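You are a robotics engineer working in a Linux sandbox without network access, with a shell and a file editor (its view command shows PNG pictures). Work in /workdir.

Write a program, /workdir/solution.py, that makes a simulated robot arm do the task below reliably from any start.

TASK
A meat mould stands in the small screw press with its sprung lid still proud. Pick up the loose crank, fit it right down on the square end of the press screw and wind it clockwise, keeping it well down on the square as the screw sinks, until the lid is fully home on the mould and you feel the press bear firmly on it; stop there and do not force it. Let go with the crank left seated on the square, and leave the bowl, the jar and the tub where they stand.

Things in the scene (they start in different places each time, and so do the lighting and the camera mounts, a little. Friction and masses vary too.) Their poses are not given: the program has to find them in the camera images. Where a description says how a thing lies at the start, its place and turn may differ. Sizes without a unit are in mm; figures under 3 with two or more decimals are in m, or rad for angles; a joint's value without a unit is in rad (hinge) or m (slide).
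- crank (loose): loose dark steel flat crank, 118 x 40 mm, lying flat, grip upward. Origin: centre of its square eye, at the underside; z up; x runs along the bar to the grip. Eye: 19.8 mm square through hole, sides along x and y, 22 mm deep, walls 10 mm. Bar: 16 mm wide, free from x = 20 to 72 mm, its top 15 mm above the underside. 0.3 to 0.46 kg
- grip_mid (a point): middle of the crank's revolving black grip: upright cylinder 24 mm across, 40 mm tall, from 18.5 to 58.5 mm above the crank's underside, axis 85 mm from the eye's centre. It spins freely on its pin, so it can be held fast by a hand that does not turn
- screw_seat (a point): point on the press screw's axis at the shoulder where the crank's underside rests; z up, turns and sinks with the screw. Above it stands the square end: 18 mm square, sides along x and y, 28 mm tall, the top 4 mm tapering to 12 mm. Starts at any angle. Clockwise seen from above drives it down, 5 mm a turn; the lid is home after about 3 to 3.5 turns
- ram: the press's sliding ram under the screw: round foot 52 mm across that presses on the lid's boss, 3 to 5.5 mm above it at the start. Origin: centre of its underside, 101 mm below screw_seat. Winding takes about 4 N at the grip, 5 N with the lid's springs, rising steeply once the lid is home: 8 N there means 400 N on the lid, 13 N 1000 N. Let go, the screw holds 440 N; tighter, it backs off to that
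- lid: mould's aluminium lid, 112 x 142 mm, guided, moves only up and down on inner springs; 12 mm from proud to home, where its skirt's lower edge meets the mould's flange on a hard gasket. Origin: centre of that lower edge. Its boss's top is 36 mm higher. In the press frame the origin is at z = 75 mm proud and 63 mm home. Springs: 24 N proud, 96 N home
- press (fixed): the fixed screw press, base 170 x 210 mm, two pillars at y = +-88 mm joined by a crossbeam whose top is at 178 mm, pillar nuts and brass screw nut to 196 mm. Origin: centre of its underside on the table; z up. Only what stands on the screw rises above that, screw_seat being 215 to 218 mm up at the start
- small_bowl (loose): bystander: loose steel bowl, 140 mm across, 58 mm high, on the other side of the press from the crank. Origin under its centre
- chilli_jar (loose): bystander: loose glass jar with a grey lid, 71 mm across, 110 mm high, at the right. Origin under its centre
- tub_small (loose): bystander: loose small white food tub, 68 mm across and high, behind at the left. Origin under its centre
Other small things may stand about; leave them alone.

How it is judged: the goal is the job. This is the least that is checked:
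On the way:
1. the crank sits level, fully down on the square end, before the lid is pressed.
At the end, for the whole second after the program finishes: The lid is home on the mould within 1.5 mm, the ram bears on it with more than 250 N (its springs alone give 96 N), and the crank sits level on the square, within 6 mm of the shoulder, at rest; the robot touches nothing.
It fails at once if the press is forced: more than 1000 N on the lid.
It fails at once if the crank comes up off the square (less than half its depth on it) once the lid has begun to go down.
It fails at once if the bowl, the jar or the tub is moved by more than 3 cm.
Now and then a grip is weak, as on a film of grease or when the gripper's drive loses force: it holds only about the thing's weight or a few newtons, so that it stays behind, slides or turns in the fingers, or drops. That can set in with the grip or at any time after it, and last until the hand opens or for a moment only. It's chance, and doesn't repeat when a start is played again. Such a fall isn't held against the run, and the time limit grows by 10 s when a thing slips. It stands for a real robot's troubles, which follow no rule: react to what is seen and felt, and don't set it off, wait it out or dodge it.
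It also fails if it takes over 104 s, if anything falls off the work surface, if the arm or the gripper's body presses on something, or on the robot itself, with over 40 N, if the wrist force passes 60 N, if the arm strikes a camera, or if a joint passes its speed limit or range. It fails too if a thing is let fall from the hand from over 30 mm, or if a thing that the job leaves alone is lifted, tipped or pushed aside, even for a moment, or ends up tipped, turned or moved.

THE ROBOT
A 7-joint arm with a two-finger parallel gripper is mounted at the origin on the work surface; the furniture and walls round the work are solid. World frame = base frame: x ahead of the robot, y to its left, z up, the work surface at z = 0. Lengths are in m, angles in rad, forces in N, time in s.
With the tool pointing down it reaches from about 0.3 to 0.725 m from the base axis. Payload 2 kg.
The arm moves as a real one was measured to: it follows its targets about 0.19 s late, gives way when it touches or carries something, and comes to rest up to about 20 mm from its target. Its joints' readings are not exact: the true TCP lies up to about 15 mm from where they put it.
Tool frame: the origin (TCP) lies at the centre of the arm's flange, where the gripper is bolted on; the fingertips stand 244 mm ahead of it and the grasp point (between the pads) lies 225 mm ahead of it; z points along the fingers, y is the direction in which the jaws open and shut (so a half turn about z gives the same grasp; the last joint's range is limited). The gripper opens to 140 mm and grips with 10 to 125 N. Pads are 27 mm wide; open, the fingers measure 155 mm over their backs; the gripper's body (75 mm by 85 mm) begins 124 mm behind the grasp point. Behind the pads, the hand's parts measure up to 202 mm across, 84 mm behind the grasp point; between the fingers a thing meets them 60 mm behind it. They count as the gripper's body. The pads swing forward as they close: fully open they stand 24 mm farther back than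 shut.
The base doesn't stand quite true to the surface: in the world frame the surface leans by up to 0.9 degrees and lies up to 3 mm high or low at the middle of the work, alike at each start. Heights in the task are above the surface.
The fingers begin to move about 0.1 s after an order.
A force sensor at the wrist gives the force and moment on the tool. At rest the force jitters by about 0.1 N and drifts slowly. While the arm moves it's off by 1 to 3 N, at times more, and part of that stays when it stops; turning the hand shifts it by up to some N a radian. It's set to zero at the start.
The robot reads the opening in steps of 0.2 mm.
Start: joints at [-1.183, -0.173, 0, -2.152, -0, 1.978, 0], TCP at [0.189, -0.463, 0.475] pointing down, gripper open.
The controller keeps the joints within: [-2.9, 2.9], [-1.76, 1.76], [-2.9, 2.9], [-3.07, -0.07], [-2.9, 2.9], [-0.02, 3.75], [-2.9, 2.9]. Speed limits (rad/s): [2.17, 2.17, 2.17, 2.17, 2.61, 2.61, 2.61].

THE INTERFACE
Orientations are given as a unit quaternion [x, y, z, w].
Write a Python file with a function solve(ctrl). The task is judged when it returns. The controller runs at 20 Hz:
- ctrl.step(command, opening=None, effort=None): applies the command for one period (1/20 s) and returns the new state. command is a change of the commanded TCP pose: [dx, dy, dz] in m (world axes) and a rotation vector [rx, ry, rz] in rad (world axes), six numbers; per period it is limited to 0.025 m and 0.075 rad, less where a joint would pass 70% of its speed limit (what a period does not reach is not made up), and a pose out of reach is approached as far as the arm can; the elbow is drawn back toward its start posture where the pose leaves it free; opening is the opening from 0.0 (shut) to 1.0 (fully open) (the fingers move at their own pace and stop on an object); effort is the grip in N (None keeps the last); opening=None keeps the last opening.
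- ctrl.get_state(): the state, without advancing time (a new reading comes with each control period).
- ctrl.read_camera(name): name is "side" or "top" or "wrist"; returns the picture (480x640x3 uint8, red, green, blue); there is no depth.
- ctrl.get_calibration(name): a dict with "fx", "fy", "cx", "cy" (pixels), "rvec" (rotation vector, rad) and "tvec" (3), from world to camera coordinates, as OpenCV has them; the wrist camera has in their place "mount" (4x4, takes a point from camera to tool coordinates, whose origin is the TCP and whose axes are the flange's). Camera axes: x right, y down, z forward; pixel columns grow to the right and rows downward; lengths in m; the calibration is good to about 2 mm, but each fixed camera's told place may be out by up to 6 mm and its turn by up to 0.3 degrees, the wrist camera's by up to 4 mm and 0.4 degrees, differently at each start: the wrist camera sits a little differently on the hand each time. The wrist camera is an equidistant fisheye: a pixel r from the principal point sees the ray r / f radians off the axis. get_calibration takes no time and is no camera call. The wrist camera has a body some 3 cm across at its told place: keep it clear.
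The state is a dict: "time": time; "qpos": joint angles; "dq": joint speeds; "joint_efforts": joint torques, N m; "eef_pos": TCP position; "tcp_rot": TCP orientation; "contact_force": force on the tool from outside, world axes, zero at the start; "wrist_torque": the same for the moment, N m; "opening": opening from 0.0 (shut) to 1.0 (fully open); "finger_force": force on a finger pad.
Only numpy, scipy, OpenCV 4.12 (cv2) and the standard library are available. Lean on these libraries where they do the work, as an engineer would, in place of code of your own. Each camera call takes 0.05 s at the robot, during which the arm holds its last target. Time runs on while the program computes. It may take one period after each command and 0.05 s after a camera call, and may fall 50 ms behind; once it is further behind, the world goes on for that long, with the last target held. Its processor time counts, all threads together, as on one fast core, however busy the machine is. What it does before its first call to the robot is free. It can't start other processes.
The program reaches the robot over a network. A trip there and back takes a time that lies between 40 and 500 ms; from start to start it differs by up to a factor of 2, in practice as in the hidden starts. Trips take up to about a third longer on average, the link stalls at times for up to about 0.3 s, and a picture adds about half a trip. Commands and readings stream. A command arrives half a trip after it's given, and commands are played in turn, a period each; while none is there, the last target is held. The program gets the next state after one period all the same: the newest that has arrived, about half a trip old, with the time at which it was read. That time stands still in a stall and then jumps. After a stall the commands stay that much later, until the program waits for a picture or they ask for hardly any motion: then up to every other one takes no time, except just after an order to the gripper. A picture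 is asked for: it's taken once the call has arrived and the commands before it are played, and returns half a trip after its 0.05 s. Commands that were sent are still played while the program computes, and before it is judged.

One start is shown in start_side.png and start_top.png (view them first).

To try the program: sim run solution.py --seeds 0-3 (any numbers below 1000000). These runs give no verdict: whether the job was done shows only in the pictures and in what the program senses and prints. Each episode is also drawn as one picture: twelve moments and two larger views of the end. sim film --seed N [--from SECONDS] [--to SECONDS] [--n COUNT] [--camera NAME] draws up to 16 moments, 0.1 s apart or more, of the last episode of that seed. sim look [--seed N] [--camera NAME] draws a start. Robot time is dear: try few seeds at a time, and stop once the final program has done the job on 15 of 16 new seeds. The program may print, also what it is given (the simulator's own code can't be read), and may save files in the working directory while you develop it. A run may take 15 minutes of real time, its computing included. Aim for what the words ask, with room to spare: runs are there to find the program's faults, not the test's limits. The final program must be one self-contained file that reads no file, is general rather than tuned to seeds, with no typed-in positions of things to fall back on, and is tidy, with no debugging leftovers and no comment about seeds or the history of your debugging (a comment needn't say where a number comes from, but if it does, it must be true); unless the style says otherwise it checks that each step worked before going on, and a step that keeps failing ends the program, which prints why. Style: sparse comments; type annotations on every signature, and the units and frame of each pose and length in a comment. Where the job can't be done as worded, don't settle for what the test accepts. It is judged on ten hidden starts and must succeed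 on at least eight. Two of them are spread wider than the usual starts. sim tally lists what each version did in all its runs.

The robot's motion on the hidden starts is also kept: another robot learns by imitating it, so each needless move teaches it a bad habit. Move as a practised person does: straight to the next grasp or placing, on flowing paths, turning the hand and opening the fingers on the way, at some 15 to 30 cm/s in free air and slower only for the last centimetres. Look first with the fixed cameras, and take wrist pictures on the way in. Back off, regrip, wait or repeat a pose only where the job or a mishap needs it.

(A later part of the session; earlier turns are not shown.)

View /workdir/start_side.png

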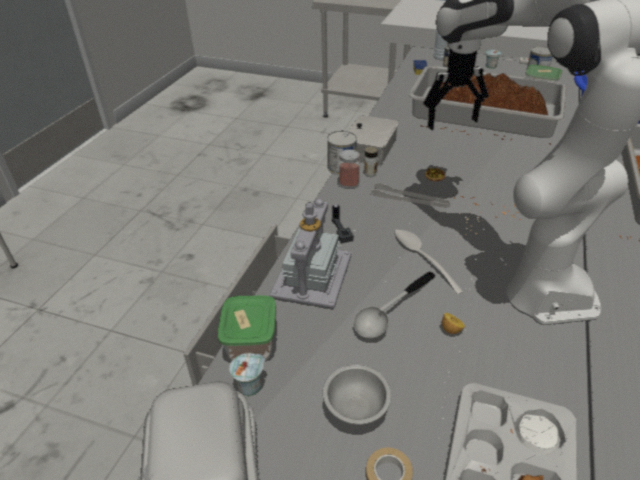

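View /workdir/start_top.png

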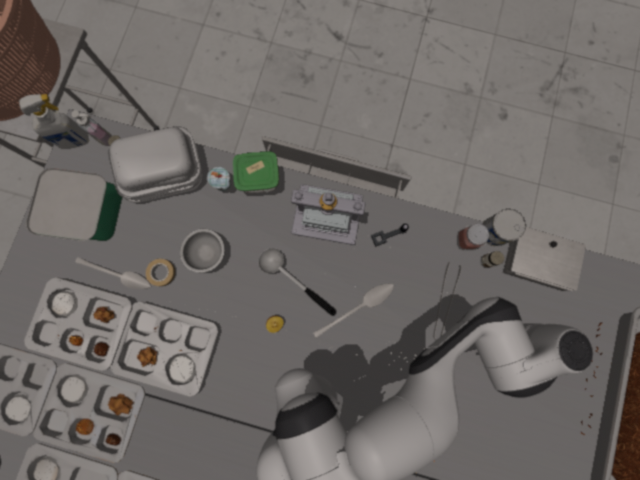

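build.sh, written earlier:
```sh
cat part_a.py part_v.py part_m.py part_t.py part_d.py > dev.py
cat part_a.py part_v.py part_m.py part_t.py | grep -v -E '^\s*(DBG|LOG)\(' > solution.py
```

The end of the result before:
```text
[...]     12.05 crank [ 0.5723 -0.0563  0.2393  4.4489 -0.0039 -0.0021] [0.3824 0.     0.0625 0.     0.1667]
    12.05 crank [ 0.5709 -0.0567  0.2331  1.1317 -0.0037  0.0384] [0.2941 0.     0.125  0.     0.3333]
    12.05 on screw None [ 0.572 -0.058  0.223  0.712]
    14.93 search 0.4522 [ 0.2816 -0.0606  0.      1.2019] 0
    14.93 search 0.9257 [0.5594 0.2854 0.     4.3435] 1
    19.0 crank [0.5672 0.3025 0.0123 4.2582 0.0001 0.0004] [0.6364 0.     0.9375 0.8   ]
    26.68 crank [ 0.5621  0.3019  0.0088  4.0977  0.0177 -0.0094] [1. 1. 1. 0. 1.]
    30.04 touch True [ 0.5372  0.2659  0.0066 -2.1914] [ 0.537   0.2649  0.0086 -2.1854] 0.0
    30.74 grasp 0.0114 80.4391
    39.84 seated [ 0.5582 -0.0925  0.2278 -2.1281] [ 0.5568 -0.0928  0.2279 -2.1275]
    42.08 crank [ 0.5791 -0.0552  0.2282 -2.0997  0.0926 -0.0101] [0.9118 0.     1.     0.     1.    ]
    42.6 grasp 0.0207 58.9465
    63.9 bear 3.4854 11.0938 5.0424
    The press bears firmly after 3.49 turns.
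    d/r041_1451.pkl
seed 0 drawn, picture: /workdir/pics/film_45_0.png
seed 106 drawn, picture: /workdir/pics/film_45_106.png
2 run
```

```bash
cd /workdir && cat build.sh && sh build.sh && wc -l solution.py && cat part_a.py part_v.py
```

```bash
cd /workdir && cat part_m.py
```

```bash
cd /workdir && cat part_t.py
```

```text
cat part_a.py part_v.py part_m.py part_t.py part_d.py > dev.py
cat part_a.py part_v.py part_m.py part_t.py | grep -v -E '^\s*(DBG|LOG)\(' > solution.py
cat dev.py part_f.py > fault.py
1017 solution.py
"""Fit a loose crank on the screw of a press and wind the mould's lid home.

Units are m, rad, N and s. Frames: world (the robot's base, as the joints read it), tool (at the
flange, z along the fingers) and crank (centre of the eye's underside, x to the grip, z up).
A "place" is [x, y, z, yaw] in the world frame, in m and rad.
"""
from collections.abc import Callable
from copy import copy
from functools import partial
from typing import Any

import cv2
import numpy as np
from scipy.ndimage import gaussian_filter1d
from scipy.optimize import least_squares
from scipy.spatial.transform import Rotation

Array = np.ndarray

# Crank, m, crank frame.
EYE_HALF, HOLE_HALF, EYE_TOP = 0.020, 0.0099, 0.022
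BAR_HALF, BAR_TOP = 0.008, 0.015
THROW, GRIP_RADIUS, GRIP_FOOT, GRIP_TOP = 0.085, 0.012, 0.0185, 0.0585
PIN_RADIUS, PIN_TOP = 0.0055, 0.0615
# Press, m; heights above the table, the square's above the seat.
PRESS_TOP, NUT_RADIUS, NUT_TOP, COLLAR_RADIUS, SEAT = 0.196, 0.0256, 0.188, 0.0173, 0.2165
SQUARE_HALF, TIP_HALF, TAPER_FOOT, SQUARE_TOP = 0.009, 0.006, 0.024, 0.028
PITCH = 0.005


class Mishap(Exception):
    """A step went wrong and may be tried again."""


class Unseen(Mishap):
    """The crank is not where it was expected."""


class Failure(Exception):
    """The job cannot go on."""


def rot_z(angle: float) -> Array:
    c, s = np.cos(angle), np.sin(angle)
    return np.array([[c, -s, 0.0], [s, c, 0.0], [0.0, 0.0, 1.0]])


def wrap(angle: float, period: float = 2 * np.pi) -> float:
    return (angle + period / 2) % period - period / 2


def shifted(place: Array, along: float = 0.0, up: float = 0.0) -> Array:
    """The place moved along its own x and upward, m."""
    return place + [along * np.cos(place[3]), along * np.sin(place[3]), up, 0.0]


# ---------------------------------------------------------------- seeing

class View:
    """A picture, with its camera's rotation and position (m) in the world frame."""

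    def __init__(self, image: Array, calibration: dict, rot: Array, pos: Array) -> None:
        self.rot, self.pos = rot, pos
        self.fisheye = "mount" in calibration
        self.focal = np.array([calibration["fx"], calibration["fy"]])
        self.centre = np.array([calibration["cx"], calibration["cy"]])
        rgb = image.astype(np.float32)
        self.grey = cv2.GaussianBlur(rgb.mean(axis=2), (0, 0), 0.6)
        tint = np.median((rgb[::8, ::8] + 1) / (rgb[::8, ::8, 1:2] + 1), axis=(0, 1))
        red, green, blue = cv2.split(cv2.GaussianBlur(rgb / tint, (0, 0), 0.6))
        self.brass = np.clip(red - blue, 0, None) * (red > green)
        self.colour = np.abs(red - green) + np.abs(green - blue)

    def project(self, points: Array) -> Array:
        """Pixels of world points (m)."""
        q = (points - self.pos) @ self.rot
        radius = np.hypot(q[..., 0], q[..., 1]) + 1e-12
        scale = np.arctan2(radius, q[..., 2]) / radius if self.fisheye else 1 / q[..., 2]
        return q[..., :2] * scale[..., None] * self.focal + self.centre

    def plan(self, layer: Array, xs: Array, ys: Array, z: float) -> Array:
        """The layer redrawn on a level grid (world, m); rows run along y."""
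        gx, gy = np.meshgrid(xs, ys)
        return sample(layer, self.project(np.stack([gx, gy, np.full_like(gx, z)], axis=-1)))

    def across(self, edges: Array) -> tuple[Array, Array]:
        """Pixels of edge points (world, m) and unit normals to the right of the edges' run."""
        pixels = self.project(edges[:, :3])
        run = self.project(edges[:, :3] + 1e-4 * edges[:, 3:6]) - pixels
        return pixels, np.c_[-run[:, 1], run[:, 0]] / np.linalg.norm(run, axis=1)[:, None]


def sample(layer: Array, pixels: Array) -> Array:
    return cv2.remap(layer, pixels.astype(np.float32), None, cv2.INTER_LINEAR,
                     borderMode=cv2.BORDER_REPLICATE)


# An edge point is a row [x, y, z (m), direction of run, part]. Seen from above, the layer
# that it is looked for in is brighter to the right of its run.
EYE, HOLE, BAR, GRIP, PIN, NUT, COLLAR = range(7)
ALL_YAWS = np.radians(np.arange(0, 360, 6))


def line(start: Array, end: Array, count: int, part: int) -> Array:
    run = np.subtract(end, start)
    points = start + np.outer((np.arange(count) + 0.5) / count, run)
    return np.c_[points, np.tile([*run / np.linalg.norm(run), part], (count, 1))]


def arc(centre: Array, radius: float, angles: Array, sense: int, part: int) -> Array:
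    """Level arc about centre (m), run anticlockwise for sense 1."""
    c, s, zero = np.cos(angles), np.sin(angles), np.zeros(len(angles))
    return np.c_[centre + radius * np.c_[c, s, zero], -sense * s, sense * c, zero, zero + part]


def placed(edges: Array, pose: Array) -> Array:
    """Edges in the world frame, for pose [x, y, z, yaw, pitch, roll] (world; m, rad)."""
    rot = Rotation.from_euler("ZYX", pose[3:]).as_matrix()
    return np.c_[edges[:, :3] @ rot.T + pose[:3], edges[:, 3:6] @ rot.T, edges[:, 6]]


def camera_in(view: View, pose: Array) -> Array:
    """The camera's position (m) in the frame of the pose."""
    return Rotation.from_euler("ZYX", pose[3:]).inv().apply(view.pos - pose[:3])


def wall(camera: Array, start: tuple, end: tuple, heights: tuple, count: int, part: int) -> Array:
    """Outline of an upright wall (m): its foot if it faces the camera, else its top."""
    outward = np.array([end[1] - start[1], start[0] - end[0]])
    z = heights[0] + 0.001 if outward @ (camera[:2] - start) > 0 else heights[1] - 0.001
    return line(np.array([*start, z]), np.array([*end, z]), count, part)


def crank_edges(camera: Array, parts: tuple = (EYE, HOLE, BAR, GRIP, PIN)) -> Array:
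    """Parts of the crank's outline seen from camera (m, crank frame)."""
    e, h, b, eye, bar = EYE_HALF, HOLE_HALF, BAR_HALF, (0, EYE_TOP), (0, BAR_TOP)
    edges = [wall(camera, (-e, 0.016), (-e, -0.016), eye, 10, EYE)]
    for s in (1, -1):
        edges += [wall(camera, *[(-0.016, -s * e), (0.017, -s * e)][::s], eye, 10, EYE),
                  wall(camera, *[(e, s * 0.012), (e, s * 0.018)][::s], eye, 2, EYE),
                  wall(camera, (s * h, s * 0.006), (s * h, -s * 0.006), eye, 5, HOLE),
                  wall(camera, (-s * 0.006, s * h), (s * 0.006, s * h), eye, 5, HOLE),
                  wall(camera, *[(0.026, -s * b), (0.066, -s * b)][::s], bar, 8, BAR)]
    away = np.arctan2(-camera[1], THROW - camera[0]) + np.linspace(-1.5, 1.5, 10)
    edges += [arc(np.array([THROW, 0, GRIP_TOP - 0.002]), GRIP_RADIUS - 0.0005, away, 1, GRIP),
              arc(np.array([THROW, 0, PIN_TOP]), PIN_RADIUS, np.arange(12) * np.pi / 6, -1, PIN)]
    outline = np.vstack(edges)
    return outline[np.isin(outline[:, 6], parts)]


def fallen_edges(camera: Array, side: int) -> Array:
    """Outline of the crank lying on its side, seen from camera (m).

    The frame has x along the bar and z up from the table; the grip points to y times side.
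    """
    camera = camera * [1, side, 1]
    e, eye, bar, grip = EYE_HALF, (0, 2 * EYE_HALF), (0.009, 0.025), (0.011, 0.013)
    near, far = THROW - GRIP_RADIUS, THROW + GRIP_RADIUS
    edges = np.vstack([wall(camera, (-0.017, 0), (0.017, 0), eye, 8, EYE),
                       wall(camera, (0.017, EYE_TOP), (-0.017, EYE_TOP), eye, 8, EYE),
                       wall(camera, (-e, 0.019), (-e, 0.003), eye, 6, EYE),
                       wall(camera, (0.026, 0.001), (0.07, 0.001), bar, 8, BAR),
                       wall(camera, (0.066, BAR_TOP), (0.026, BAR_TOP), bar, 8, BAR),
                       wall(camera, (far, 0.022), (far, 0.054), grip, 8, GRIP),
                       wall(camera, (0.092, GRIP_TOP), (0.078, GRIP_TOP), (0.004, 0.02), 4, GRIP),
                       wall(camera, (near, 0.054), (near, 0.024), grip, 8, GRIP)])
    return edges * [1, side, 1, side, 1, 1, 1]


def crank_model(side: int) -> Callable[[Array], Array]:
    """The outline of a crank that stands flat (side 0) or lies as for fallen_edges."""
    return partial(fallen_edges, side=side) if side else crank_edges


def screw_edges(camera: Array) -> Array:
    """Borders of the brass nut seen from camera (m, frame of the screw's seat)."""
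    angles = np.arange(48) * np.pi / 24
    return np.vstack([arc(np.array([0, 0, NUT_TOP - SEAT - 0.001]), NUT_RADIUS, angles, -1, NUT),
                      arc(np.array([0, 0, -0.001]), COLLAR_RADIUS, angles, 1, COLLAR)])


def fit_edges(view: View, layer: Array, model: Callable[[Array], Array], guess: Array,
              spread: Array, reaches: tuple) -> tuple[Array, Array]:
    """Draws a model's pose (world; m, rad) onto edges within each of the reaches (pixels).

    spread is the guess's uncertainty. Also returns the share of each part's points that fit.
    """
    pose = guess.copy()
    for reach in reaches:
        edges = model(camera_in(view, pose))
        pixels, normals = view.across(placed(edges, pose))
        offsets = np.arange(-reach - 1, reach + 1.1, 0.5)
        probes = pixels[:, None] + offsets[:, None] * normals[:, None]
        profile = sample(layer, probes)
        slope = profile[:, 2:] - profile[:, :-2]
        peaks = (slope[:, 1:-1] >= slope[:, :-2]) & (slope[:, 1:-1] > slope[:, 2:])
        contrast = slope[:, 1:-1] / (sample(view.grey, probes)[:, 2:-2] + 15) * peaks
        merit = np.minimum(contrast, 0.15) * np.exp(-0.5 * (offsets[2:-2] / reach) ** 2)
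        rows, best = np.arange(len(edges)), merit.argmax(axis=1)
        left, mid, right = (slope[rows, best + k] for k in range(3))
        bend = np.minimum(left - 2 * mid + right, -1e-6)
        found = offsets[best + 2] + 0.25 * np.clip((left - right) / bend, -1, 1)
        seen = contrast[rows, best] > 0.03
        target = pixels + found[:, None] * normals

        def misfit(trial: Array) -> Array:
            return ((view.project(placed(edges, trial)[:, :3]) - target) * normals).sum(axis=1)

        def residuals(step: Array) -> Array:
            return np.r_[misfit(guess + step * spread)[seen], 0.4 * step]

        pose = guess + spread * least_squares(residuals, (pose - guess) / spread, loss="cauchy",
                                              f_scale=0.2 * reach, max_nfev=8).x
    good = seen & (np.abs(misfit(pose)) < 1.0)
    parts = edges[:, 6].astype(int)
    return pose, np.bincount(parts, good) / np.maximum(np.bincount(parts), 1)


def crank_likeness(view: View, place: Array, side: int) -> tuple[float, Array]:
    """How like the crank (0 to 1) the picture is near a place, and the best place there."""
    pose = np.r_[place, 0.0, 0.0]
    edges = crank_model(side)(camera_in(view, pose))
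    size = np.linalg.norm(view.pos - place[:3]) / view.focal[0]  # m per pixel
    step = max(0.5 * size, 0.0008)
    moves = step * np.mgrid[-2:3, -2:3, 0:1].reshape(3, -1).T
    parts = np.unique(edges[:, 6]).astype(int)
    members, weights = edges[:, 6] == parts[:, None], np.array([7, 3, 4, 3, 3])[parts]
    best = (0.0, place)
    for turn in (-0.05, -0.025, 0.0, 0.025, 0.05):
        trial = shifted(shifted(place, THROW / 2) + [0, 0, 0, turn], -THROW / 2)
        world = placed(edges, np.r_[trial, 0.0, 0.0])
        normals = view.across(world)[1]
        pixels = view.project(world[:, :3] + moves[:, None])
        out, inside = (sample(view.grey, pixels + s * normals) + 8 for s in (1.0, -1.0))
        marks = np.tanh(np.log(out / inside) / 0.2) @ members.T / members.sum(axis=1)
        scores = np.prod(np.clip(marks, 0.05, 1) ** (weights / weights.sum()), axis=1)
        if scores.max() > best[0]:
            best = (float(scores.max()), trial + np.r_[moves[scores.argmax()], 0.0])
    return best


def find_cranks(view: View, centre: Array, reach: tuple, cell: float, side: int = 0,
                yaws: Array = ALL_YAWS) -> list[tuple[float, Array]]:
    """Likeness and place of cranks within reach (x, y; m) of centre, best first."""
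    margin = int(0.12 / cell)
    xs, ys = (centre[k] + cell * np.arange(-int(reach[k] / cell) - margin,
                                           int(reach[k] / cell) + margin + 1) for k in (0, 1))
    layer = np.log(view.grey + 8)
    body = cv2.GaussianBlur(view.plan(layer, xs, ys, centre[2] + BAR_TOP), (0, 0), 0.6)
    gx, gy = cv2.Sobel(body, cv2.CV_32F, 1, 0) / 8, cv2.Sobel(body, cv2.CV_32F, 0, 1) / 8
    norm = np.hypot(gx, gy) + 0.04
    grip = cv2.erode(view.plan(layer, xs, ys, centre[2] + (0.012 if side else 0.04)), np.ones((3, 3)))
    grip = np.clip((np.median(body) - cv2.GaussianBlur(grip, (0, 0), 0.006 / cell)) / 1.3, 0, 1)
    edges = crank_model(side)(np.array([0.0, 0.0, 1.0]))
    edges = edges[edges[:, 6] <= (GRIP if side else BAR)][::2]

    def at(image: Array, offset: Array) -> Array:
        i, j = np.rint(offset[:2] / cell).astype(int)
        return image[margin + j:len(ys) - margin + j, margin + i:len(xs) - margin + i]

    rough = []
    for yaw in yaws:
        rot = rot_z(yaw)
        slopes = [(gx * float(rot[0, k]) + gy * float(rot[1, k])) / norm for k in (0, 1)]
        score = 0.35 * len(edges) * at(grip, rot @ [THROW, 0.04 * side, 0])
        for edge in edges:
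            slope = at(slopes[int(abs(edge[3]) > 0.5)], rot @ edge[:3])
            score += slope if edge[4] - edge[3] > 0 else -slope
        for _ in range(3):
            _, value, _, (i, j) = cv2.minMaxLoc(score)
            rough.append((value, np.array([xs[margin + i], ys[margin + j], centre[2], yaw])))
            cv2.circle(score, (i, j), int(0.02 / cell), 0.0, -1)
    rough.sort(key=lambda found: -found[0])
    count = min(len(yaws) // 2, 12) if view.fisheye else 60
    return sorted((crank_likeness(view, place, side) for _, place in rough[:count]),
                  key=lambda found: -found[0])


def find_nut(view: View, centre: Array, reach: tuple, cell: float) -> tuple[float, Array]:
    """Likeness and position (world, m) of the brass ring within reach (x, y; m) of centre."""
    xs, ys = (centre[k] + np.arange(-reach[k], reach[k], cell) for k in (0, 1))
    brass = view.plan(np.minimum(view.brass / (view.grey + 10), 0.5), xs, ys, centre[2])
    n = int(0.04 / cell)
    radius = cell * np.hypot(*np.mgrid[-n:n + 1, -n:n + 1])
    ring, outside, inside = abs(radius - 0.02) < 0.004, abs(radius - 0.034) < 0.005, radius < 0.01
    kernel = ring / ring.sum() - outside / outside.sum() - 0.7 * inside / inside.sum()
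    _, value, _, (i, j) = cv2.minMaxLoc(cv2.filter2D(brass, -1, kernel))
    return value, np.array([xs[i], ys[j], centre[2]])


def find_clutter(view: View, place: Array) -> Array:
    """Points [x, y] (world, m) near a place that are too bright or coloured to be the table."""
    xs, ys = (place[k] + np.arange(-0.18, 0.18, 0.003) for k in (0, 1))
    grey, colour = (view.plan(layer, xs, ys, 0.03) for layer in (view.grey, view.colour))
    table = max(np.median(view.grey), np.percentile(grey[30:-30, 30:-30], 80))
    mask = (grey > 1.25 * table) | (colour > 0.12 * grey + 8)
    rows, columns = np.nonzero(cv2.morphologyEx(mask.astype(np.uint8), cv2.MORPH_OPEN, np.ones((4, 4))))
    return np.c_[xs[columns], ys[rows]]


def square_marks(view: View, seat: Array) -> Array:
    """How well the square's edges show for each yaw of 0 to 89 degrees; seat: world, m."""
    corners = np.array([[1, -1], [1, 1], [-1, 1], [-1, -1], [1, -1]])
    top, shoulder, foot = (np.c_[half * corners, np.full(5, z)] for half, z in (
        (TIP_HALF, SQUARE_TOP), (SQUARE_HALF, TAPER_FOOT), (SQUARE_HALF, 0.0)))
    edges = np.vstack([line(ring[k], ring[k + 1], 12, k) for ring in (top, shoulder, foot)
                       for k in range(4)])
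    moves = 0.5 * np.mgrid[-2:3, -2:3].reshape(2, -1).T
    marks = []
    for yaw in np.radians(np.arange(90)):
        pose = np.r_[seat, yaw, 0.0, 0.0]
        camera = camera_in(view, pose)
        facing = np.r_[camera[:2], -camera[:2]] > SQUARE_HALF
        pixels, normals = view.across(placed(edges, pose))
        probes = pixels + moves[:, None]
        step = np.log((sample(view.grey, probes + 0.8 * normals) + 8)
                      / (sample(view.grey, probes - 0.8 * normals) + 8))
        steady = np.abs(np.arcsinh(step / 0.08).reshape(len(moves), 12, 12).mean(axis=2))
        shown = np.r_[np.ones(8), facing]
        marks.append((steady @ shown).max() / 8)
    return np.array(marks)
```

```text
# ---------------------------------------------------------------- moving

DT = 0.05
FINGERTIPS = 0.244  # m along the tool's z
FULL_OPENING = 0.14
DOWN = np.diag([1.0, -1.0, -1.0])
WRIST_RANGE = 2.8  # rad
# Modified DH rows: a (m), d (m), alpha (rad).
LINKS = ((0, 0.333, 0), (0, 0, -np.pi / 2), (0, 0.316, np.pi / 2), (0.0825, 0, np.pi / 2),
         (-0.0825, 0.384, -np.pi / 2), (0, 0, np.pi / 2), (0.088, 0.107, np.pi / 2))
# The arm as springs in the joints (N m/rad) and at the flange (world; N/m, N m/rad), with the
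# joints' friction and steady load (N m).
JOINT_SPRINGS = np.diag([40.0, 30, 50, 25, 35, 25, 10])
FLANGE_SPRINGS = np.diag([400.0, 400, 400, 15, 15, 15])
FRICTION = np.array([0.3, 1.0, 0.3, 0.8, 0.4, 0.55, 0.35])
STEADY_LOAD = np.array([0.0, -0.9, 0.0, 0.8, 0.0, -0.1, 0.0])
MISREAD = np.array([0.025, 0.017, 0.0])  # the tool's tilt to the table less its reading; world, rad
LAG = 7  # periods from a command to the reading that shows its effect
ERROR_CAP = np.array([0.008, 0.008, 0.008, 0.025, 0.025, 0.025])  # m and rad


def tip_jacobians(joints: Array) -> tuple[Array, Array]:
    """World-frame Jacobians of the flange and of the point between the fingertips."""
    frame, axes, origins = np.eye(4), [], []
    for (a, d, alpha), angle in zip(LINKS, joints):
        ca, sa, c, s = np.cos(alpha), np.sin(alpha), np.cos(angle), np.sin(angle)
        frame = frame @ [[c, -s, 0, a], [s * ca, c * ca, -sa, -d * sa],
                         [s * sa, c * sa, ca, d * ca], [0, 0, 0, 1]]
        axes.append(frame[:3, 2])
        origins.append(frame[:3, 3])
    axes, levers = np.array(axes), frame[:3, 3] - origins
    flange, tip = (np.vstack([np.cross(axes, levers + z * frame[:3, 2]).T, axes.T])
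                   for z in (0.0, FINGERTIPS))
    return flange, tip


def azimuth(point: Array) -> float:
    return float(np.arctan2(point[1], point[0]))


class Arm:
    """Steers the point between the fingertips, making up for the arm's give and friction."""

    def __init__(self, ctrl: Any) -> None:
        self.ctrl = ctrl
        self.calibration = {name: ctrl.get_calibration(name) for name in ("top", "side", "wrist")}
        self.mount = np.array(self.calibration["wrist"]["mount"])  # camera to tool, m
        self.righting = Rotation.from_rotvec(MISREAD)
        self.lean = np.zeros(3)  # wanted tilt of the hand, rad, about the axes of its place
        self.load = np.zeros(3)  # force that the hand is to exert, world, N
        self.trim = np.zeros(6)  # learnt offset of the target, world, m and rad
        self.drive = np.zeros(7)  # share of each joint's friction being made up for
        self.least_opening = 0.0  # m; any less means that the held thing is gone
        self.state = ctrl.get_state()
        self.sense()
        self.sent = (np.array(self.state["eef_pos"]), Rotation.from_quat(self.state["tcp_rot"]))
        self.goal = self.place.copy()
        self.tilt = rot_z(-self.goal[3]) @ MISREAD  # lean, as far as it has been blended in
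        self.past = [self.aim(self.goal)] * 20
        self.error = np.zeros(6)  # world, m and rad
        self.forces = [self.force] * 8
        self.calm = self.force  # the force at the last wrist picture, world, N

    def sense(self) -> None:
        state = self.state
        self.flange = np.array(state["eef_pos"])
        self.rot = self.righting * Rotation.from_quat(state["tcp_rot"])
        axes = self.rot.as_matrix()
        rough = azimuth(self.flange) - state["qpos"][6]
        yaw = rough + wrap(azimuth(axes[:, 0]) - rough)
        self.place = np.r_[self.flange + FINGERTIPS * axes[:, 2], yaw]
        self.force = np.array(state["contact_force"])
        self.opening = state["opening"] * FULL_OPENING

    def aim(self, place: Array) -> tuple[Array, Rotation]:
        """Fingertip position (m) and tool rotation in the world frame for a place."""
        turn = rot_z(place[3]) @ Rotation.from_rotvec(self.tilt).as_matrix() @ DOWN
        return place[:3].copy(), Rotation.from_matrix(turn)

    def step(self, goal: Array, servo: tuple = (1, 1, 1, 1, 1, 1), opening: float | None = None,
             effort: float | None = None) -> None:
        """One period toward goal (a place); servo picks the world axes whose error is removed."""
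        self.goal = np.array(goal, float)
        self.tilt += np.clip(0.4 * (self.lean - self.tilt), -0.008, 0.008)
        flange, tip = tip_jacobians(self.state["qpos"])
        pos, rot = self.aim(self.goal)
        # Yaw is given up where the last joint would run into its stop.
        ahead = np.r_[pos - self.place[:3], (rot * self.rot.inv()).as_rotvec()]
        wrist = self.state["qpos"][6] + (np.linalg.pinv(np.delete(tip, 2, axis=1), 0.02) @ ahead)[5]
        rot = Rotation.from_rotvec([0, 0, wrist - np.clip(wrist, -WRIST_RANGE, WRIST_RANGE)]) * rot
        velocity = np.r_[pos - self.past[-1][0], (rot * self.past[-1][1].inv()).as_rotvec()] / DT
        self.past = self.past[1:] + [(pos, rot)]
        due_pos, due_rot = self.past[-1 - LAG]
        self.error = np.r_[due_pos - self.place[:3], (due_rot * self.rot.inv()).as_rotvec()]
        # An error counts only along axes on which the goal has lately stood still.
        old_pos, old_rot = self.past[-4 - LAG]
        moved = np.r_[pos - old_pos, (rot * old_rot.inv()).as_rotvec()] / ERROR_CAP
        trust = np.exp(-(moved / 0.7) ** 2 - moved @ moved / 36)
        error = np.clip(self.error, -ERROR_CAP, ERROR_CAP) * servo * trust
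        self.trim = np.clip(self.trim + DT * 1.2 * error, -2.5 * ERROR_CAP, 2.5 * ERROR_CAP)

        wanted = np.linalg.pinv(tip) @ (velocity + 1.5 * error)
        self.drive += 0.35 * np.minimum(np.abs(wanted) / 0.008, 1) * (np.sign(wanted) - self.drive)
        torque = STEADY_LOAD + FRICTION * self.drive + tip[:3].T @ self.load
        springs = JOINT_SPRINGS + flange.T @ FLANGE_SPRINGS @ flange
        offset = self.trim + tip @ np.linalg.solve(springs, torque)
        rot = Rotation.from_rotvec(offset[3:]) * rot
        pos = pos + offset[:3] - rot.apply([0, 0, FINGERTIPS])
        self.send(pos, self.righting.inv() * rot, opening, effort)

    def send(self, pos: Array, rot: Rotation, opening: float | None, effort: float | None) -> None:
        """Commands the flange pose (world, m), within one period's limits; opening is in m."""
        move, turn = pos - self.sent[0], (rot * self.sent[1].inv()).as_rotvec()
        move *= min(1.0, 0.022 / (np.linalg.norm(move) + 1e-12))
        turn *= min(1.0, 0.072 / (np.linalg.norm(turn) + 1e-12))
        self.sent = (self.sent[0] + move, Rotation.from_rotvec(turn) * self.sent[1])
        share = None if opening is None else opening / FULL_OPENING
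        self.state = self.ctrl.step(np.r_[move, turn], opening=share, effort=effort)
        self.sense()
        self.forces = self.forces[1:] + [self.force]
        if self.opening < self.least_opening:
            self.least_opening = 0.0
            raise Mishap("the crank slipped out of the fingers")

    def travel(self, *legs: tuple[Array, float], opening: float | None = None) -> None:
        """Flows through (place, speed in m/s) legs, rounding their corners; stops if blocked."""
        places, times = [self.goal], [0.0]
        for place, speed in legs:
            change = place - places[-1]
            wrist = change[3] - (azimuth(place) - azimuth(places[-1]))
            times.append(times[-1] + max(np.linalg.norm(change[:3]) / speed, abs(change[3]) / 1.25,
                                         abs(wrist) / 1.4, 1e-6))
            places.append(place)
        blend = 0.3 if times[-1] > 0.6 else 0.2
        clock = np.arange(-blend, times[-1] + blend + DT, DT)
        path = np.array([np.interp(clock, times, column) for column in np.array(places).T]).T
        limit = max(15.0, np.linalg.norm(self.force) + 8.0)
        for place in gaussian_filter1d(path, blend / DT / 2, axis=0, mode="nearest", truncate=2)[1:]:
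            self.step(place, opening=opening)
            if np.linalg.norm(self.forces[-2:], axis=1).min() > limit:
                self.goal = self.place.copy()
                raise Mishap("the hand met something on its way")

    def hold(self, seconds: float, **orders: Any) -> None:
        for _ in range(round(seconds / DT)):
            self.step(self.goal, **orders)

    def speed(self) -> float:
        """The fingertips' speed, m/s."""
        return float(np.linalg.norm(tip_jacobians(self.state["qpos"])[1][:3] @ self.state["dq"]))

    def mean_force(self, count: int = 8) -> Array:
        return np.mean(self.forces[-count:], axis=0)

    def look(self, name: str) -> View:
        """A picture; for the wrist camera the arm is first left to come nearly to rest."""
        calibration = self.calibration[name]
        if name != "wrist":
            rot = Rotation.from_rotvec(calibration["rvec"]).as_matrix().T
            image = self.ctrl.read_camera(name)
            return View(image, calibration, rot, -rot @ calibration["tvec"])
        for _ in range(20):
            self.step(self.goal)
            if self.speed() < 0.03 and np.linalg.norm(self.goal[:3] - self.place[:3]) < 0.02:
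                break
        image = self.ctrl.read_camera(name)
        self.state = self.ctrl.get_state()
        self.sense()
        self.calm = self.mean_force(4)
        self.past = self.past[4:] + self.past[-1:] * 4
        return View(image, calibration, self.rot.as_matrix() @ self.mount[:3, :3],
                    self.flange + self.rot.apply(self.mount[:3, 3]))

    def relevel(self, pose: Array, gain: float) -> Array:
        """Corrects the tool's tilt by the seen pose (world; m, rad) of a level thing.

        Returns that thing's place.
        """
        turn = gain * np.cross(Rotation.from_euler("ZYX", pose[3:]).apply([0, 0, 1]), [0, 0, 1])
        before, fix = self.place, Rotation.from_rotvec(turn)
        self.righting = fix * self.righting
        self.sense()
        self.goal = self.goal + self.place - before
        self.tilt += rot_z(-self.goal[3]) @ turn
        self.past = [(pos + (self.place - before)[:3], fix * rot) for pos, rot in self.past]
        return np.r_[self.flange + fix.apply(pose[:3] - self.flange), pose[3]]
```

```text
# ---------------------------------------------------------------- the job

BAR_HOLD = 0.043  # m from the eye's centre to the pads' middle
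BAR_OPENING, GRIP_OPENING, LOOK_OPENING = 0.040, 0.048, 0.075  # m
HOVER = 0.135  # m of the fingertips above the table for a look at the crank
OVER_PRESS = 0.29  # m of the fingertips above the table when passing the press
SIGHT = 0.038  # m that the held eye stands past the screw, to leave it in view
SPEED = 0.27  # m/s
TURN = 2 * np.pi
FIRM = 3.0  # N at the grip above the winding force: some 400 N on the lid
HOLD_DOWN = 4.5  # N on the grip
TRIES = 5
# The hand at BAR_OPENING, m: heights above the fingertips, half widths there, and half depth.
HAND_OUTLINE, HAND_DEPTH = ((0.0, 0.05, 0.072, 0.163), (0.028, 0.038, 0.052, 0.067)), 0.018
CLUTTER_HEIGHT, PRESS_RADIUS = 0.11, 0.11  # m
FREE = (0, 0, 0, 0, 0, 0)
SIDEWAYS = (1, 1, 0, 1, 1, 1)
# Stretch of the table that the fixed cameras search: centre and half sizes, world, m.
WORK_CENTRE, WORK_REACH = np.array([0.5, 0.0, 0.0]), (0.25, 0.55)


def reachable_yaw(yaw: float, point: Array) -> float:
    """The hand's yaw nearest to yaw that the wrist can take at point (world, m)."""
    return azimuth(point) + float(np.clip(wrap(yaw - azimuth(point)), -WRIST_RANGE, WRIST_RANGE))


def clearance(hand: Array, roll: float, obstacles: Array) -> float:
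    """The gap (m, up to 0.01) left by the hand coming down to a place, rolled (rad) about its x.

    obstacles: rows [x, y] (world, m) and height above the table (m).
    """
    along, aside = ((obstacles[:, :2] - hand[:2]) @ rot_z(hand[3])[:2, :2]).T
    heights = np.linspace(0, 1, 12) * obstacles[:, 2:]
    reach = np.interp(heights, *HAND_OUTLINE) - np.sign(aside)[:, None] * np.tan(roll) * heights
    return min(np.maximum(np.abs(aside) - reach.max(axis=1), np.abs(along) - HAND_DEPTH).min(), 0.01)


def see_crank(view: View, near: Array, reach: float, parts: tuple, side: int = 0) -> Array | None:
    """Pose (world; m, rad) of a crank seen within reach (m) of the place near, by these parts."""
    spread = np.array([0.01, 0.01, 0.015, 0.1, 0.02, 0.02]) * ([1, 1, 0.2, 1, 0.1, 0.1] if side else 1)
    model = crank_model(side) if side else partial(crank_edges, parts=parts)
    best, best_share = None, 0.6
    for yaws in (near[3] + np.linspace(-0.3, 0.3, 9), ALL_YAWS):
        found = []
        for up in (0.0,) if side else (-0.012, 0.0, 0.012):
            found += find_cranks(view, shifted(near, up=up), (reach, reach), 0.002, side, yaws)
        for _, place in sorted(found, key=lambda f: -f[0])[:3]:
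            pose, shares = fit_edges(view, view.grey, model, np.r_[place, 0, 0], spread, (5, 3, 2))
            share = shares[[EYE, *parts]].mean()
            DBG("crank", pose, shares)
            if share > best_share:
                best, best_share = pose, share
            if share > 0.75:
                return best
    return best


class Job:
    """The steps of the job, and what is known so far."""

    def __init__(self, ctrl: Any) -> None:
        self.arm = Arm(ctrl)
        self.plan_view = self.arm.look("top")
        self.table = 0.0  # its height, world, m
        self.seat = np.zeros(4)  # place of the screw's seat before winding; yaw: the crank's
        self.taken_at = np.zeros(4)  # the hand's place when it took the bar
        self.roll = 0.0  # its lean then, rad about the bar
        self.bumps: list[Array] = []  # where things were felt beside the bar: [x, y], world, m
        self.turned = 0.0  # rad wound so far
        self.pushes: list[tuple[float, float]] = []  # rad wound, N along the grip's circle

    def fly(self, target: Array, opening: float | None = None, rise: float = 0.0) -> None:
        """Goes to a place, first straight up by rise (m), clear of the base and over the press."""
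        path = np.linspace(shifted(self.arm.goal, up=rise), target, 25)
        radii = np.linalg.norm(path[:, :2], axis=1)
        path[:, :2] *= np.maximum(min(0.34, radii[0], radii[-1]) / radii, 1)[:, None]
        gaps = np.linalg.norm(path[:, :2] - self.seat[:2], axis=1)
        safe = self.table + OVER_PRESS
        berth = min([0.19] + [gaps[k] - 0.015 for k in (0, -1) if path[k, 2] < safe - 0.04])
        near = np.flatnonzero(gaps[1:-1] < berth) + 1
        if len(near):
            arch = np.interp(range(25), [0, near[0], near[-1], 24], [path[0, 2], safe, safe, target[2]])
            path[:, 2] = np.maximum(path[:, 2], arch)
        lengths = np.cumsum(np.linalg.norm(np.diff(path[:, :3], axis=0), axis=1) + 1e-9)
        path[1:, 3] = path[0, 3] + (target[3] - path[0, 3]) * lengths / lengths[-1]
        self.arm.travel(*[(place, SPEED) for place in path], opening=opening)

    def lower(self, target: Array, gate: float, tolerance: float, guided: float, limit: float) -> bool:
        """Lowers the hand toward a place; tells whether it was pushed back with limit (N).

        It passes the height gate only when within tolerance (m) of the place's axis, and below
        the height guided (both world, m) it yields sideways.
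        """
        arm = self.arm
        rest, goal, speed, centred, waited = None, arm.goal.copy(), 0.0, 0, 0.0
        while goal[2] > target[2] - 0.035:
            if rest is None:
                miss = np.linalg.norm(arm.place[:2] - target[:2])
                centred = centred + 1 if miss < tolerance * (1 + waited / 2) else 0
                waited += DT
                if centred >= 5:
                    rest = arm.mean_force(4)
            speed += 0.4 * ((0.025 if rest is not None or goal[2] > gate + 0.002 else 0.0) - speed)
            goal[2] -= speed * DT
            arm.step(goal, SIDEWAYS if arm.place[2] > guided else FREE)
            upward = arm.mean_force(2)[2]
            if upward > min(arm.calm[2] + 3.0, np.inf if rest is None else rest[2]) + limit:
                return True
        return False

    def let_go(self, opening: float) -> None:
        """Takes the load off the hand and opens it to opening (m)."""
        arm = self.arm
        arm.least_opening, arm.load = 0.0, np.zeros(3)
        arm.hold(0.2, servo=FREE, opening=opening)
        for _ in range(20):
            if arm.opening > opening - 0.004:
                return
            arm.step(arm.goal, FREE)
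        raise Failure("the fingers do not open")

    def grasp(self, width: float, effort: float) -> None:
        """Closes the fingers with effort (N) on something width (m) across."""
        arm = self.arm
        arm.hold(0.3, servo=FREE, opening=0.0, effort=effort)
        for _ in range(16):
            if arm.state["finger_force"] > 0.7 * effort:
                break
            arm.step(arm.goal, FREE)
        arm.hold(0.1, servo=FREE)
        DBG("grasp", arm.opening, arm.state["finger_force"])
        if not width - 0.009 < arm.opening < width + 0.003:
            raise Mishap("the fingers missed the crank")
        if arm.state["finger_force"] < 0.5 * effort:
            raise Mishap("the grip is weak")
        arm.least_opening = arm.opening - 0.005

    def see_held(self, view: View) -> Array:
        """Pose of the held crank (m, rad) in the hand's frame: at the fingertips, z up."""
        mount = self.arm.mount
        view = copy(view)
        view.rot, view.pos = DOWN @ mount[:3, :3], DOWN @ mount[:3, 3] + [0, 0, FINGERTIPS]
        spread = np.array([0.01, 0.005, 0.006, 0.03, 0.1, 0.05])
        parts, best, best_share = (EYE, HOLE, PIN), None, 0.6
        for along, pitch in ((0, 0), (-0.006, 0), (0.006, 0), (0, -0.15), (0, 0.15)):
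            roll = -0.8 * self.roll
            guess = np.array([along - BAR_HOLD, 0.008 * roll, BAR_HOLD * pitch, 0, pitch, roll])
            pose, shares = fit_edges(view, view.grey, partial(crank_edges, parts=parts), guess, spread, (8, 4, 2))
            share = shares[list(parts)].mean()
            DBG("held", pose, shares)
            if share > best_share:
                best, best_share = pose, share
            if share > 0.8:
                break
        if best is None or abs(best[4]) > 0.12 or best[2] + best[0] * best[4] < -0.011:
            raise Mishap("the crank shifted in the fingers")
        return best

    def see_screw(self, view: View) -> Array:
        """Place of the screw's seat, its yaw to within quarter turns."""
        ring = find_nut(view, self.seat[:3] - [0, 0, 0.02], (0.06, 0.06), 0.001)[1]
        guess = np.r_[ring[:2], self.seat[2], 0, 0, 0]
        spread = np.array([0.01, 0.01, 0.004, 1e-4, 0.01, 0.01])
        pose, shares = fit_edges(view, view.brass, screw_edges, guess, spread, (5, 3, 2))
        if min(shares[NUT], shares[COLLAR]) < 0.35:
            raise Mishap("the screw was not seen from the wrist")
        marks = square_marks(view, pose[:3])
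        DBG("screw", pose.copy(), shares[5:], self.arm.righting.as_rotvec(), marks.argmax(), marks.max(), np.median(marks))
        seat = self.arm.relevel(pose, 0.3 if shares[NUT] > 0.85 else 0.0)
        seat[3] = np.radians(gaussian_filter1d(marks, 2.0, mode="wrap").argmax())
        return seat

    def obstacles(self, place: Array) -> Array:
        """What stands near a place: rows [x, y] (world, m) and height above the table (m)."""
        clutter = find_clutter(self.plan_view, place)
        clutter = clutter[np.linalg.norm(clutter - self.seat[:2], axis=1) > PRESS_RADIUS + 0.05]
        press = arc(self.seat[:3], PRESS_RADIUS, np.linspace(0, TURN, 72), 1, NUT)[:, :2]
        clutter = np.vstack([clutter, *self.bumps])
        return np.r_[np.c_[clutter, np.full(len(clutter), CLUTTER_HEIGHT)],
                     np.c_[press, np.full(len(press), PRESS_TOP)]]

    def pick(self, rough: Array) -> None:
        """Takes the crank, which lies near the place rough, by its bar."""
        arm = self.arm
        for _ in range(2):
            bar = shifted(rough, BAR_HOLD)
            bar[3] = reachable_yaw(bar[3], bar)
            obstacles = self.obstacles(bar)
            self.roll = max(np.linspace(-0.12, 0.12, 7),
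                            key=lambda roll: clearance(bar, roll, obstacles) - 0.005 * abs(roll))
            arm.lean = np.array([self.roll, 0.0, 0.0])
            axis = np.r_[rot_z(bar[3]) @ [0.0, -np.tan(self.roll), 1.0], 0.0]
            roomy = arm.goal[2] > self.table + HOVER - 0.02 and abs(self.roll) < 0.01
            self.fly(bar + HOVER * axis, LOOK_OPENING if roomy else BAR_OPENING + 0.005)
            pose = see_crank(arm.look("wrist"), rough, 0.045, (EYE, HOLE, BAR, PIN))
            if pose is None or max(abs(pose[4:])) > 0.1:
                raise Unseen("the crank was not seen lying flat from the wrist")
            rough = arm.relevel(pose, 0.25)
            if abs(wrap(rough[3] - bar[3])) < 0.6:
                break
        yaw = bar[3] + wrap(rough[3] - bar[3])
        yaw = np.clip(yaw, azimuth(bar) - WRIST_RANGE, azimuth(bar) + WRIST_RANGE)
        rim = HAND_OUTLINE[1][0] * abs(self.roll)
        target = np.r_[shifted(rough, BAR_HOLD + 0.015 * abs(wrap(yaw - rough[3])), rim)[:3], yaw]
        target[:2] += 0.03 * axis[:2]
        arm.travel((target + 0.08 * axis, 0.18), (shifted(target, up=0.027), 0.15), opening=BAR_OPENING)
        touched = self.lower(target, target[2] + 0.024, 0.005, -np.inf, 2.0)
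        DBG("touch", touched, arm.place, target, self.roll)
        if not touched or arm.place[2] > target[2] + 0.011:
            side = rot_z(yaw)[:, 1]
            shove = (arm.mean_force(2) - arm.calm) @ side
            if abs(shove) > 1.0:
                self.bumps.append(target[:2] - 0.045 * np.sign(shove) * side[:2])
            arm.goal[2] = arm.place[2]
            raise Mishap("the fingers did not reach the table beside the bar")
        self.table, self.taken_at = arm.place[2] - rim, np.r_[arm.place[:3], yaw]
        arm.goal[2] = self.table + 0.001 + rim / 2
        arm.hold(0.15, servo=FREE)
        self.grasp(2 * BAR_HALF, 80.0)
        arm.load = np.array([0.0, 0.0, 3.7])

    def roll_over(self, rough: Array, side: int) -> Array:
        """Tips a crank that lies on its side back onto its underside; returns its rough place.

        The shut, slanted fingertips press on the eye's upper edge and draw it over the lower one.
        """
        arm = self.arm
        facing = min((1, -1), key=lambda k: abs(wrap(rough[3] + k * side * TURN / 4 - azimuth(rough))))
        hand = np.r_[rough[:3], reachable_yaw(rough[3] + facing * side * TURN / 4, rough)]
        arm.lean = np.array([0.0, -0.3 * facing, 0.0])
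        self.fly(shifted(hand, -0.03 * facing, HOVER), 0.0)
        pose = see_crank(arm.look("wrist"), rough, 0.045, (EYE, BAR, GRIP), side)
        if pose is None:
            raise Unseen("the fallen crank was not seen from the wrist")
        gripward = np.r_[side * rot_z(pose[3])[:, 1], 0.0]
        edge = np.r_[pose[:2], self.table + 2 * EYE_HALF, hand[3]]
        arm.travel((shifted(edge, up=0.02), 0.15))
        if not self.lower(edge, edge[2] + 0.016, 0.003, -np.inf, 2.5):
            raise Unseen("the fingertips missed the fallen crank")
        arm.goal[2], arm.load = arm.place[2], np.array([0.0, 0.0, -7.0])
        arm.travel((arm.goal - 0.036 * gripward, 0.04))
        arm.load = np.zeros(3)
        arm.travel((shifted(arm.goal, up=0.06) - 0.02 * gripward, 0.15))
        return np.r_[pose[:2], self.table, pose[3]] - EYE_HALF * gripward

    def hand_for(self, held: Array, place: Array) -> Array:
        """The hand's place that puts the held crank (hand frame; m, rad) at a place."""
        yaw = place[3] - held[3]
        return np.r_[place[:3] - rot_z(yaw) @ Rotation.from_rotvec(self.arm.lean).apply(held[:3]), yaw]

    def sight(self) -> Array:
        """Measures the screw and the held crank in one picture; returns the latter's pose."""
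        view = self.arm.look("wrist")
        held = self.see_held(view)
        screw = self.see_screw(view)
        self.arm.lean = np.array([-held[5], -held[4], 0.0])
        self.seat = np.r_[screw[:3], self.seat[3] + wrap(screw[3] - self.seat[3], TURN / 4)]
        return held

    def fit(self) -> None:
        """Carries the crank to the screw, seats it on the square and lets go."""
        arm = self.arm
        self.seat[2] = self.table + SEAT
        self.seat[3] = azimuth(self.seat) + np.clip(arm.goal[3] - azimuth(self.seat), -1.7, 1.7)
        self.fly(shifted(self.seat, BAR_HOLD + SIGHT + 0.006, SQUARE_TOP + 0.048), rise=0.05)
        held = self.sight()
        for _ in range(3):
            arm.travel((self.hand_for(held, shifted(self.seat, SIGHT, SQUARE_TOP + 0.026)), 0.12))
            held = self.sight()
            target = self.hand_for(held, self.seat)
            top = target[2] + SQUARE_TOP
            arm.travel((shifted(target, up=SQUARE_TOP + 0.016), 0.1))
            self.lower(target, top + 0.008, 0.0015, top - 0.002, 10.0)
            if arm.place[2] > target[2] + 0.005:
                self.ease_on(held, target[2])
            DBG("seated", arm.place, target)
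            sunk = arm.place[2] - target[2]
            if sunk < 0.005:
                self.seat[2] += max(sunk, -0.004)
                arm.goal[2] = arm.place[2] - 0.002
                arm.hold(0.1, servo=FREE)
                self.let_go(GRIP_OPENING)
                return
            arm.travel((np.r_[arm.goal[:2], top + 0.022, arm.goal[3]], 0.08))
        raise Mishap("the eye does not go onto the square")

    def ease_on(self, held: Array, depth: float) -> None:
        """Rocks the crank about the screw until the fingertips sink to depth (world, m)."""
        arm = self.arm
        pressed = arm.place[2] - 0.016
        for phase in np.linspace(0, TURN, 50):
            if arm.place[2] < depth + 0.004:
                break
            goal = self.hand_for(held, self.seat + [0, 0, 0, 0.2 * np.sin(phase)])
            pressed = max(min(pressed, arm.place[2] - 0.016), pressed - 0.002)
            arm.step(np.r_[goal[:2], pressed, goal[3]], FREE)

    def put_back(self) -> None:
        """Sets the held crank down where it was taken."""
        arm, above = self.arm, shifted(self.taken_at, up=0.04)
        arm.lean = np.array([self.roll, 0.0, 0.0])
        try:
            self.fly(above, rise=max(0.0, self.table + OVER_PRESS - arm.goal[2]))
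            self.lower(self.taken_at, above[2], 0.01, -np.inf, 6.0)
            arm.goal[2] = arm.place[2]
        except Mishap as mishap:
            print(f"While putting the crank back: {mishap}")

    def seated_crank(self, view: View) -> Array | None:
        """Pose (world; m, rad) of the crank, if it is seen right down on the square."""
        seat = self.seat - [0, 0, PITCH * self.turned / TURN, self.turned]
        pose = see_crank(view, seat, 0.012, (EYE, BAR, PIN))
        DBG("on screw", pose, seat)
        if pose is None or np.linalg.norm(pose[:2] - seat[:2]) > 0.012 or pose[2] > seat[2] + 0.011:
            return None
        return pose

    def view_screw(self) -> View:
        """Lifts the open hand clear of the crank and looks down on the screw."""
        arm = self.arm
        arm.lean = np.zeros(3)
        above = shifted(np.r_[self.seat[:3], arm.goal[3]], 0.07, GRIP_TOP + 0.027)
        arm.travel((np.r_[arm.goal[:2], above[2:]], 0.15), (above, 0.2))
        return arm.look("wrist")

    def take_grip(self, pose: Array | None) -> tuple[Array, float]:
        """Takes the grip of the seated crank, whose pose (world; m, rad) is None if just fitted.

        Returns the force (world, N) read with nothing touched, and the crank's yaw.
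        """
        arm = self.arm
        arm.lean = np.zeros(3)
        if pose is None:
            target = shifted(self.seat, THROW, GRIP_FOOT + 0.007)
            arm.travel((shifted(target, -0.035, -0.004), 0.12), (target, 0.12))
            pose = self.seated_crank(arm.look("wrist"))
            if pose is None:
                raise Mishap("the crank is not down on the square")
            target[:2] = shifted(pose[:4], THROW + GRIP_TOP * pose[4] / 2)[:2]
            if np.linalg.norm(target[:2] - arm.place[:2]) > 0.005:
                arm.travel((target, 0.05))
                arm.hold(0.2)
        else:
            target = np.r_[shifted(pose[:4], THROW, GRIP_FOOT + 0.004)[:3], arm.goal[3]]
            arm.travel((np.r_[target[:2], arm.goal[2:]], 0.2))
            arm.hold(0.3)
            arm.travel((target, 0.1))
            arm.hold(0.5)
        rest = arm.mean_force(4)
        self.grasp(2 * GRIP_RADIUS, 60.0)
        return rest, pose[3]

    def extra_push(self, push: float) -> float:
        """By how much (N) push is above the force that the last stretch of winding took."""
        earlier = [force for turned, force in self.pushes if turned < self.turned - 0.3]
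        if len(earlier) < 30:
            return push - 7.0
        return push - max(np.median(earlier[-40:]), np.median(earlier))

    def wind(self, rest: Array, yaw: float) -> None:
        """Winds from the crank's yaw until the press bears firmly; rest: the unloaded force, N."""
        arm = self.arm
        self.turned += wrap(self.seat[3] - yaw - self.turned)
        origin, begun = yaw + self.turned, self.turned
        centre = arm.place[:2] - THROW * rot_z(yaw)[:2, 0]
        level = height = arm.place[2] + PITCH * self.turned / TURN
        lead, speed, delay, clock, slack = self.turned, 0.0, 0.5, -1.0, 0
        while True:
            spoke = arm.place[:2] - centre
            self.turned += wrap(origin - azimuth(spoke) - self.turned)
            radial, backward, _ = rot_z(origin - self.turned).T
            force = arm.mean_force(3) - rest
            push = force @ backward
            extra = self.extra_push(push)
            fresh, clock = arm.state["time"] > clock, arm.state["time"]
            LOG(turned=self.turned, push=push, extra=extra, rad=force @ radial, fz=force[2], r=np.linalg.norm(spoke), lead=lead, cx=centre[0], cy=centre[1], h=height, speed=speed)
            off_circle = np.linalg.norm(spoke) - THROW
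            if fresh:
                centre = centre + 0.03 * off_circle * radial[:2]
                height = np.clip(height + DT * 0.001 * np.clip(force[2] - HOLD_DOWN, -2, 2),
                                 level - 0.008, level + 0.008)
                if self.turned > begun + 0.25:
                    self.pushes.append((self.turned, push))
                    slack = slack + 1 if push < 1.0 or arm.state["finger_force"] < 12.0 else 0
            closing = self.turned > 2.7 * TURN
            if closing and extra > FIRM and push > 7.0:
                DBG("firm", self.turned / TURN, push, extra, delay)
                break
            if push > 11.5:
                raise Mishap("the crank turns too stiffly")
            if abs(off_circle) > 0.012 or slack > 8:
                raise Mishap("the grip slid in the fingers")
            if arm.place[2] > level - PITCH * self.turned / TURN + 0.018:
                raise Mishap("the crank rides up the square")
            if self.turned > 3.9 * TURN:
                raise Failure("the press does not bear on the lid")

            # The last stretch goes slowly enough to stop within the delay of the link and the arm.
            if speed > 0.1:
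                delay += 0.05 * ((lead - self.turned) * THROW / speed - delay)
            creep = np.clip(0.015 / delay, 0.018, 0.036)
            wanted = np.interp(lead / TURN, (2.7, 2.92), (0.15, creep))
            if closing:
                wanted *= np.clip((2.0 - extra) / 1.2, 0.2, 1.0)
            speed = min(wanted, speed + 0.01)
            if fresh or not closing:
                lead += speed * DT / THROW
            radial, backward, _ = rot_z(origin - lead).T
            arm.load += 0.3 * (-4.5 * backward - [0, 0, HOLD_DOWN] - arm.load)
            arm.step(np.r_[centre + THROW * radial[:2], height - PITCH * lead / TURN, arm.goal[3]], FREE)
        self.bear(rest, origin, centre)

    def bear(self, rest: Array, origin: float, centre: Array) -> None:
        """Checks at a standstill that the press holds the hand back, then eases off."""
        arm = self.arm
        arm.hold(0.6, servo=FREE)
        self.turned += wrap(origin - azimuth(arm.place[:2] - centre) - self.turned)
        backward = rot_z(origin - self.turned)[:, 1]
        push = (arm.mean_force(4) - rest) @ backward
        DBG("bear", self.turned / TURN, push, self.extra_push(push))
        if self.extra_push(push) < FIRM - 0.5:
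            raise Mishap("the press did not hold the crank back")
        arm.goal[:3] = arm.place[:3]
        arm.load = -1.5 * backward - [0, 0, 2.0]
        arm.drive[:] = 0.0
        arm.least_opening = 0.0
        arm.hold(0.4, servo=FREE)

    def survey(self) -> Array:
        """Finds the screw with the fixed cameras, and returns the crank's rough place."""
        view = self.plan_view
        likeness, self.seat[:3] = find_nut(view, WORK_CENTRE + [0, 0, 0.2], (0.22, 0.3), 0.002)
        if likeness < 0.12:
            raise Failure("the press was not found")
        likeness, place = find_cranks(view, WORK_CENTRE, WORK_REACH, 0.003)[0]
        if likeness < 0.55:
            other = find_cranks(self.arm.look("side"), WORK_CENTRE, WORK_REACH, 0.003)[0]
            likeness, place = max((likeness, place), other, key=lambda found: found[0])
        DBG("survey", self.seat, likeness, place)
        if likeness < 0.4:
            raise Failure("the crank was not found")
        return place

    def search(self) -> tuple[Array, int]:
        """Finds the crank on the table again; returns its rough place and side, as for crank_model."""
        arm = self.arm
        bearing = azimuth(arm.goal) + (0.7 if azimuth(arm.goal) > 0 else -0.7)
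        arm.lean = np.zeros(3)
        self.fly(np.r_[0.38 * rot_z(bearing)[:2, 0], self.table + OVER_PRESS, bearing],
                 rise=max(0.0, self.table + HOVER - arm.goal[2]))
        arm.hold(0.2)
        self.plan_view = arm.look("top")
        for sides, least in (((0,), 0.55), ((1, -1), 0.7)):
            found = [(*find_cranks(self.plan_view, WORK_CENTRE, WORK_REACH, 0.003, side)[0], side)
                     for side in sides]
            likeness, place, side = max(found, key=lambda f: f[0])
            DBG("search", likeness, place, side)
            if likeness > least:
                return shifted(place, up=self.table), side
        raise Failure("the crank is not to be seen on the table")

    def mount_crank(self, rough: Array) -> tuple[Array, float]:
        """Gets the crank from its rough place onto the screw; returns as take_grip does."""
        arm, side = self.arm, 0
        for _ in range(TRIES):
            try:
                if side:
                    rough, side = self.roll_over(rough, side), 0
                self.pick(rough)
                self.fit()
                return self.take_grip(None)
            except Mishap as mishap:
                print(f"Trying again: {mishap}")
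                unseen = isinstance(mishap, Unseen)
            if arm.least_opening:
                self.put_back()
            self.let_go(BAR_OPENING)
            arm.trim[:] = 0.0
            if np.linalg.norm(arm.place[:2] - self.seat[:2]) < 0.12 and not unseen:
                pose = self.seated_crank(self.view_screw())
                if pose is not None:
                    self.seat[3] = pose[3]
                    return self.take_grip(pose)
            if unseen or np.linalg.norm(arm.place[:3] - shifted(rough, BAR_HOLD)[:3]) > 0.15:
                rough, side = self.search()
        raise Failure("the crank could not be fitted")

    def wind_home(self, rest: Array, yaw: float) -> None:
        """Winds as wind does, taking the grip again whenever it is lost."""
        arm, pose = self.arm, None
        for _ in range(TRIES):
            try:
                if pose is not None:
                    rest, yaw = self.take_grip(pose)
                return self.wind(rest, yaw)
            except Mishap as mishap:
                print(f"Taking the grip again: {mishap}")
            if arm.least_opening:
                arm.goal[:3] = (arm.goal[:3] + arm.place[:3]) / 2
            self.let_go(GRIP_OPENING + 0.02)
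            pose = self.seated_crank(self.view_screw())
            if pose is None:
                raise Failure("the crank is no longer down on the square")
        raise Failure("the winding could not be finished")

    def run(self) -> None:
        self.wind_home(*self.mount_crank(self.survey()))
        self.let_go(GRIP_OPENING + 0.01)
        self.arm.travel((shifted(self.arm.goal, up=0.075), 0.18))
        print(f"The press bears firmly after {self.turned / TURN:.2f} turns.")


def solve(ctrl: Any) -> None:
    cv2.setNumThreads(1)
    try:
        Job(ctrl).run()
    except (Failure, Mishap) as trouble:
        print(f"Stopped: {trouble}")
```

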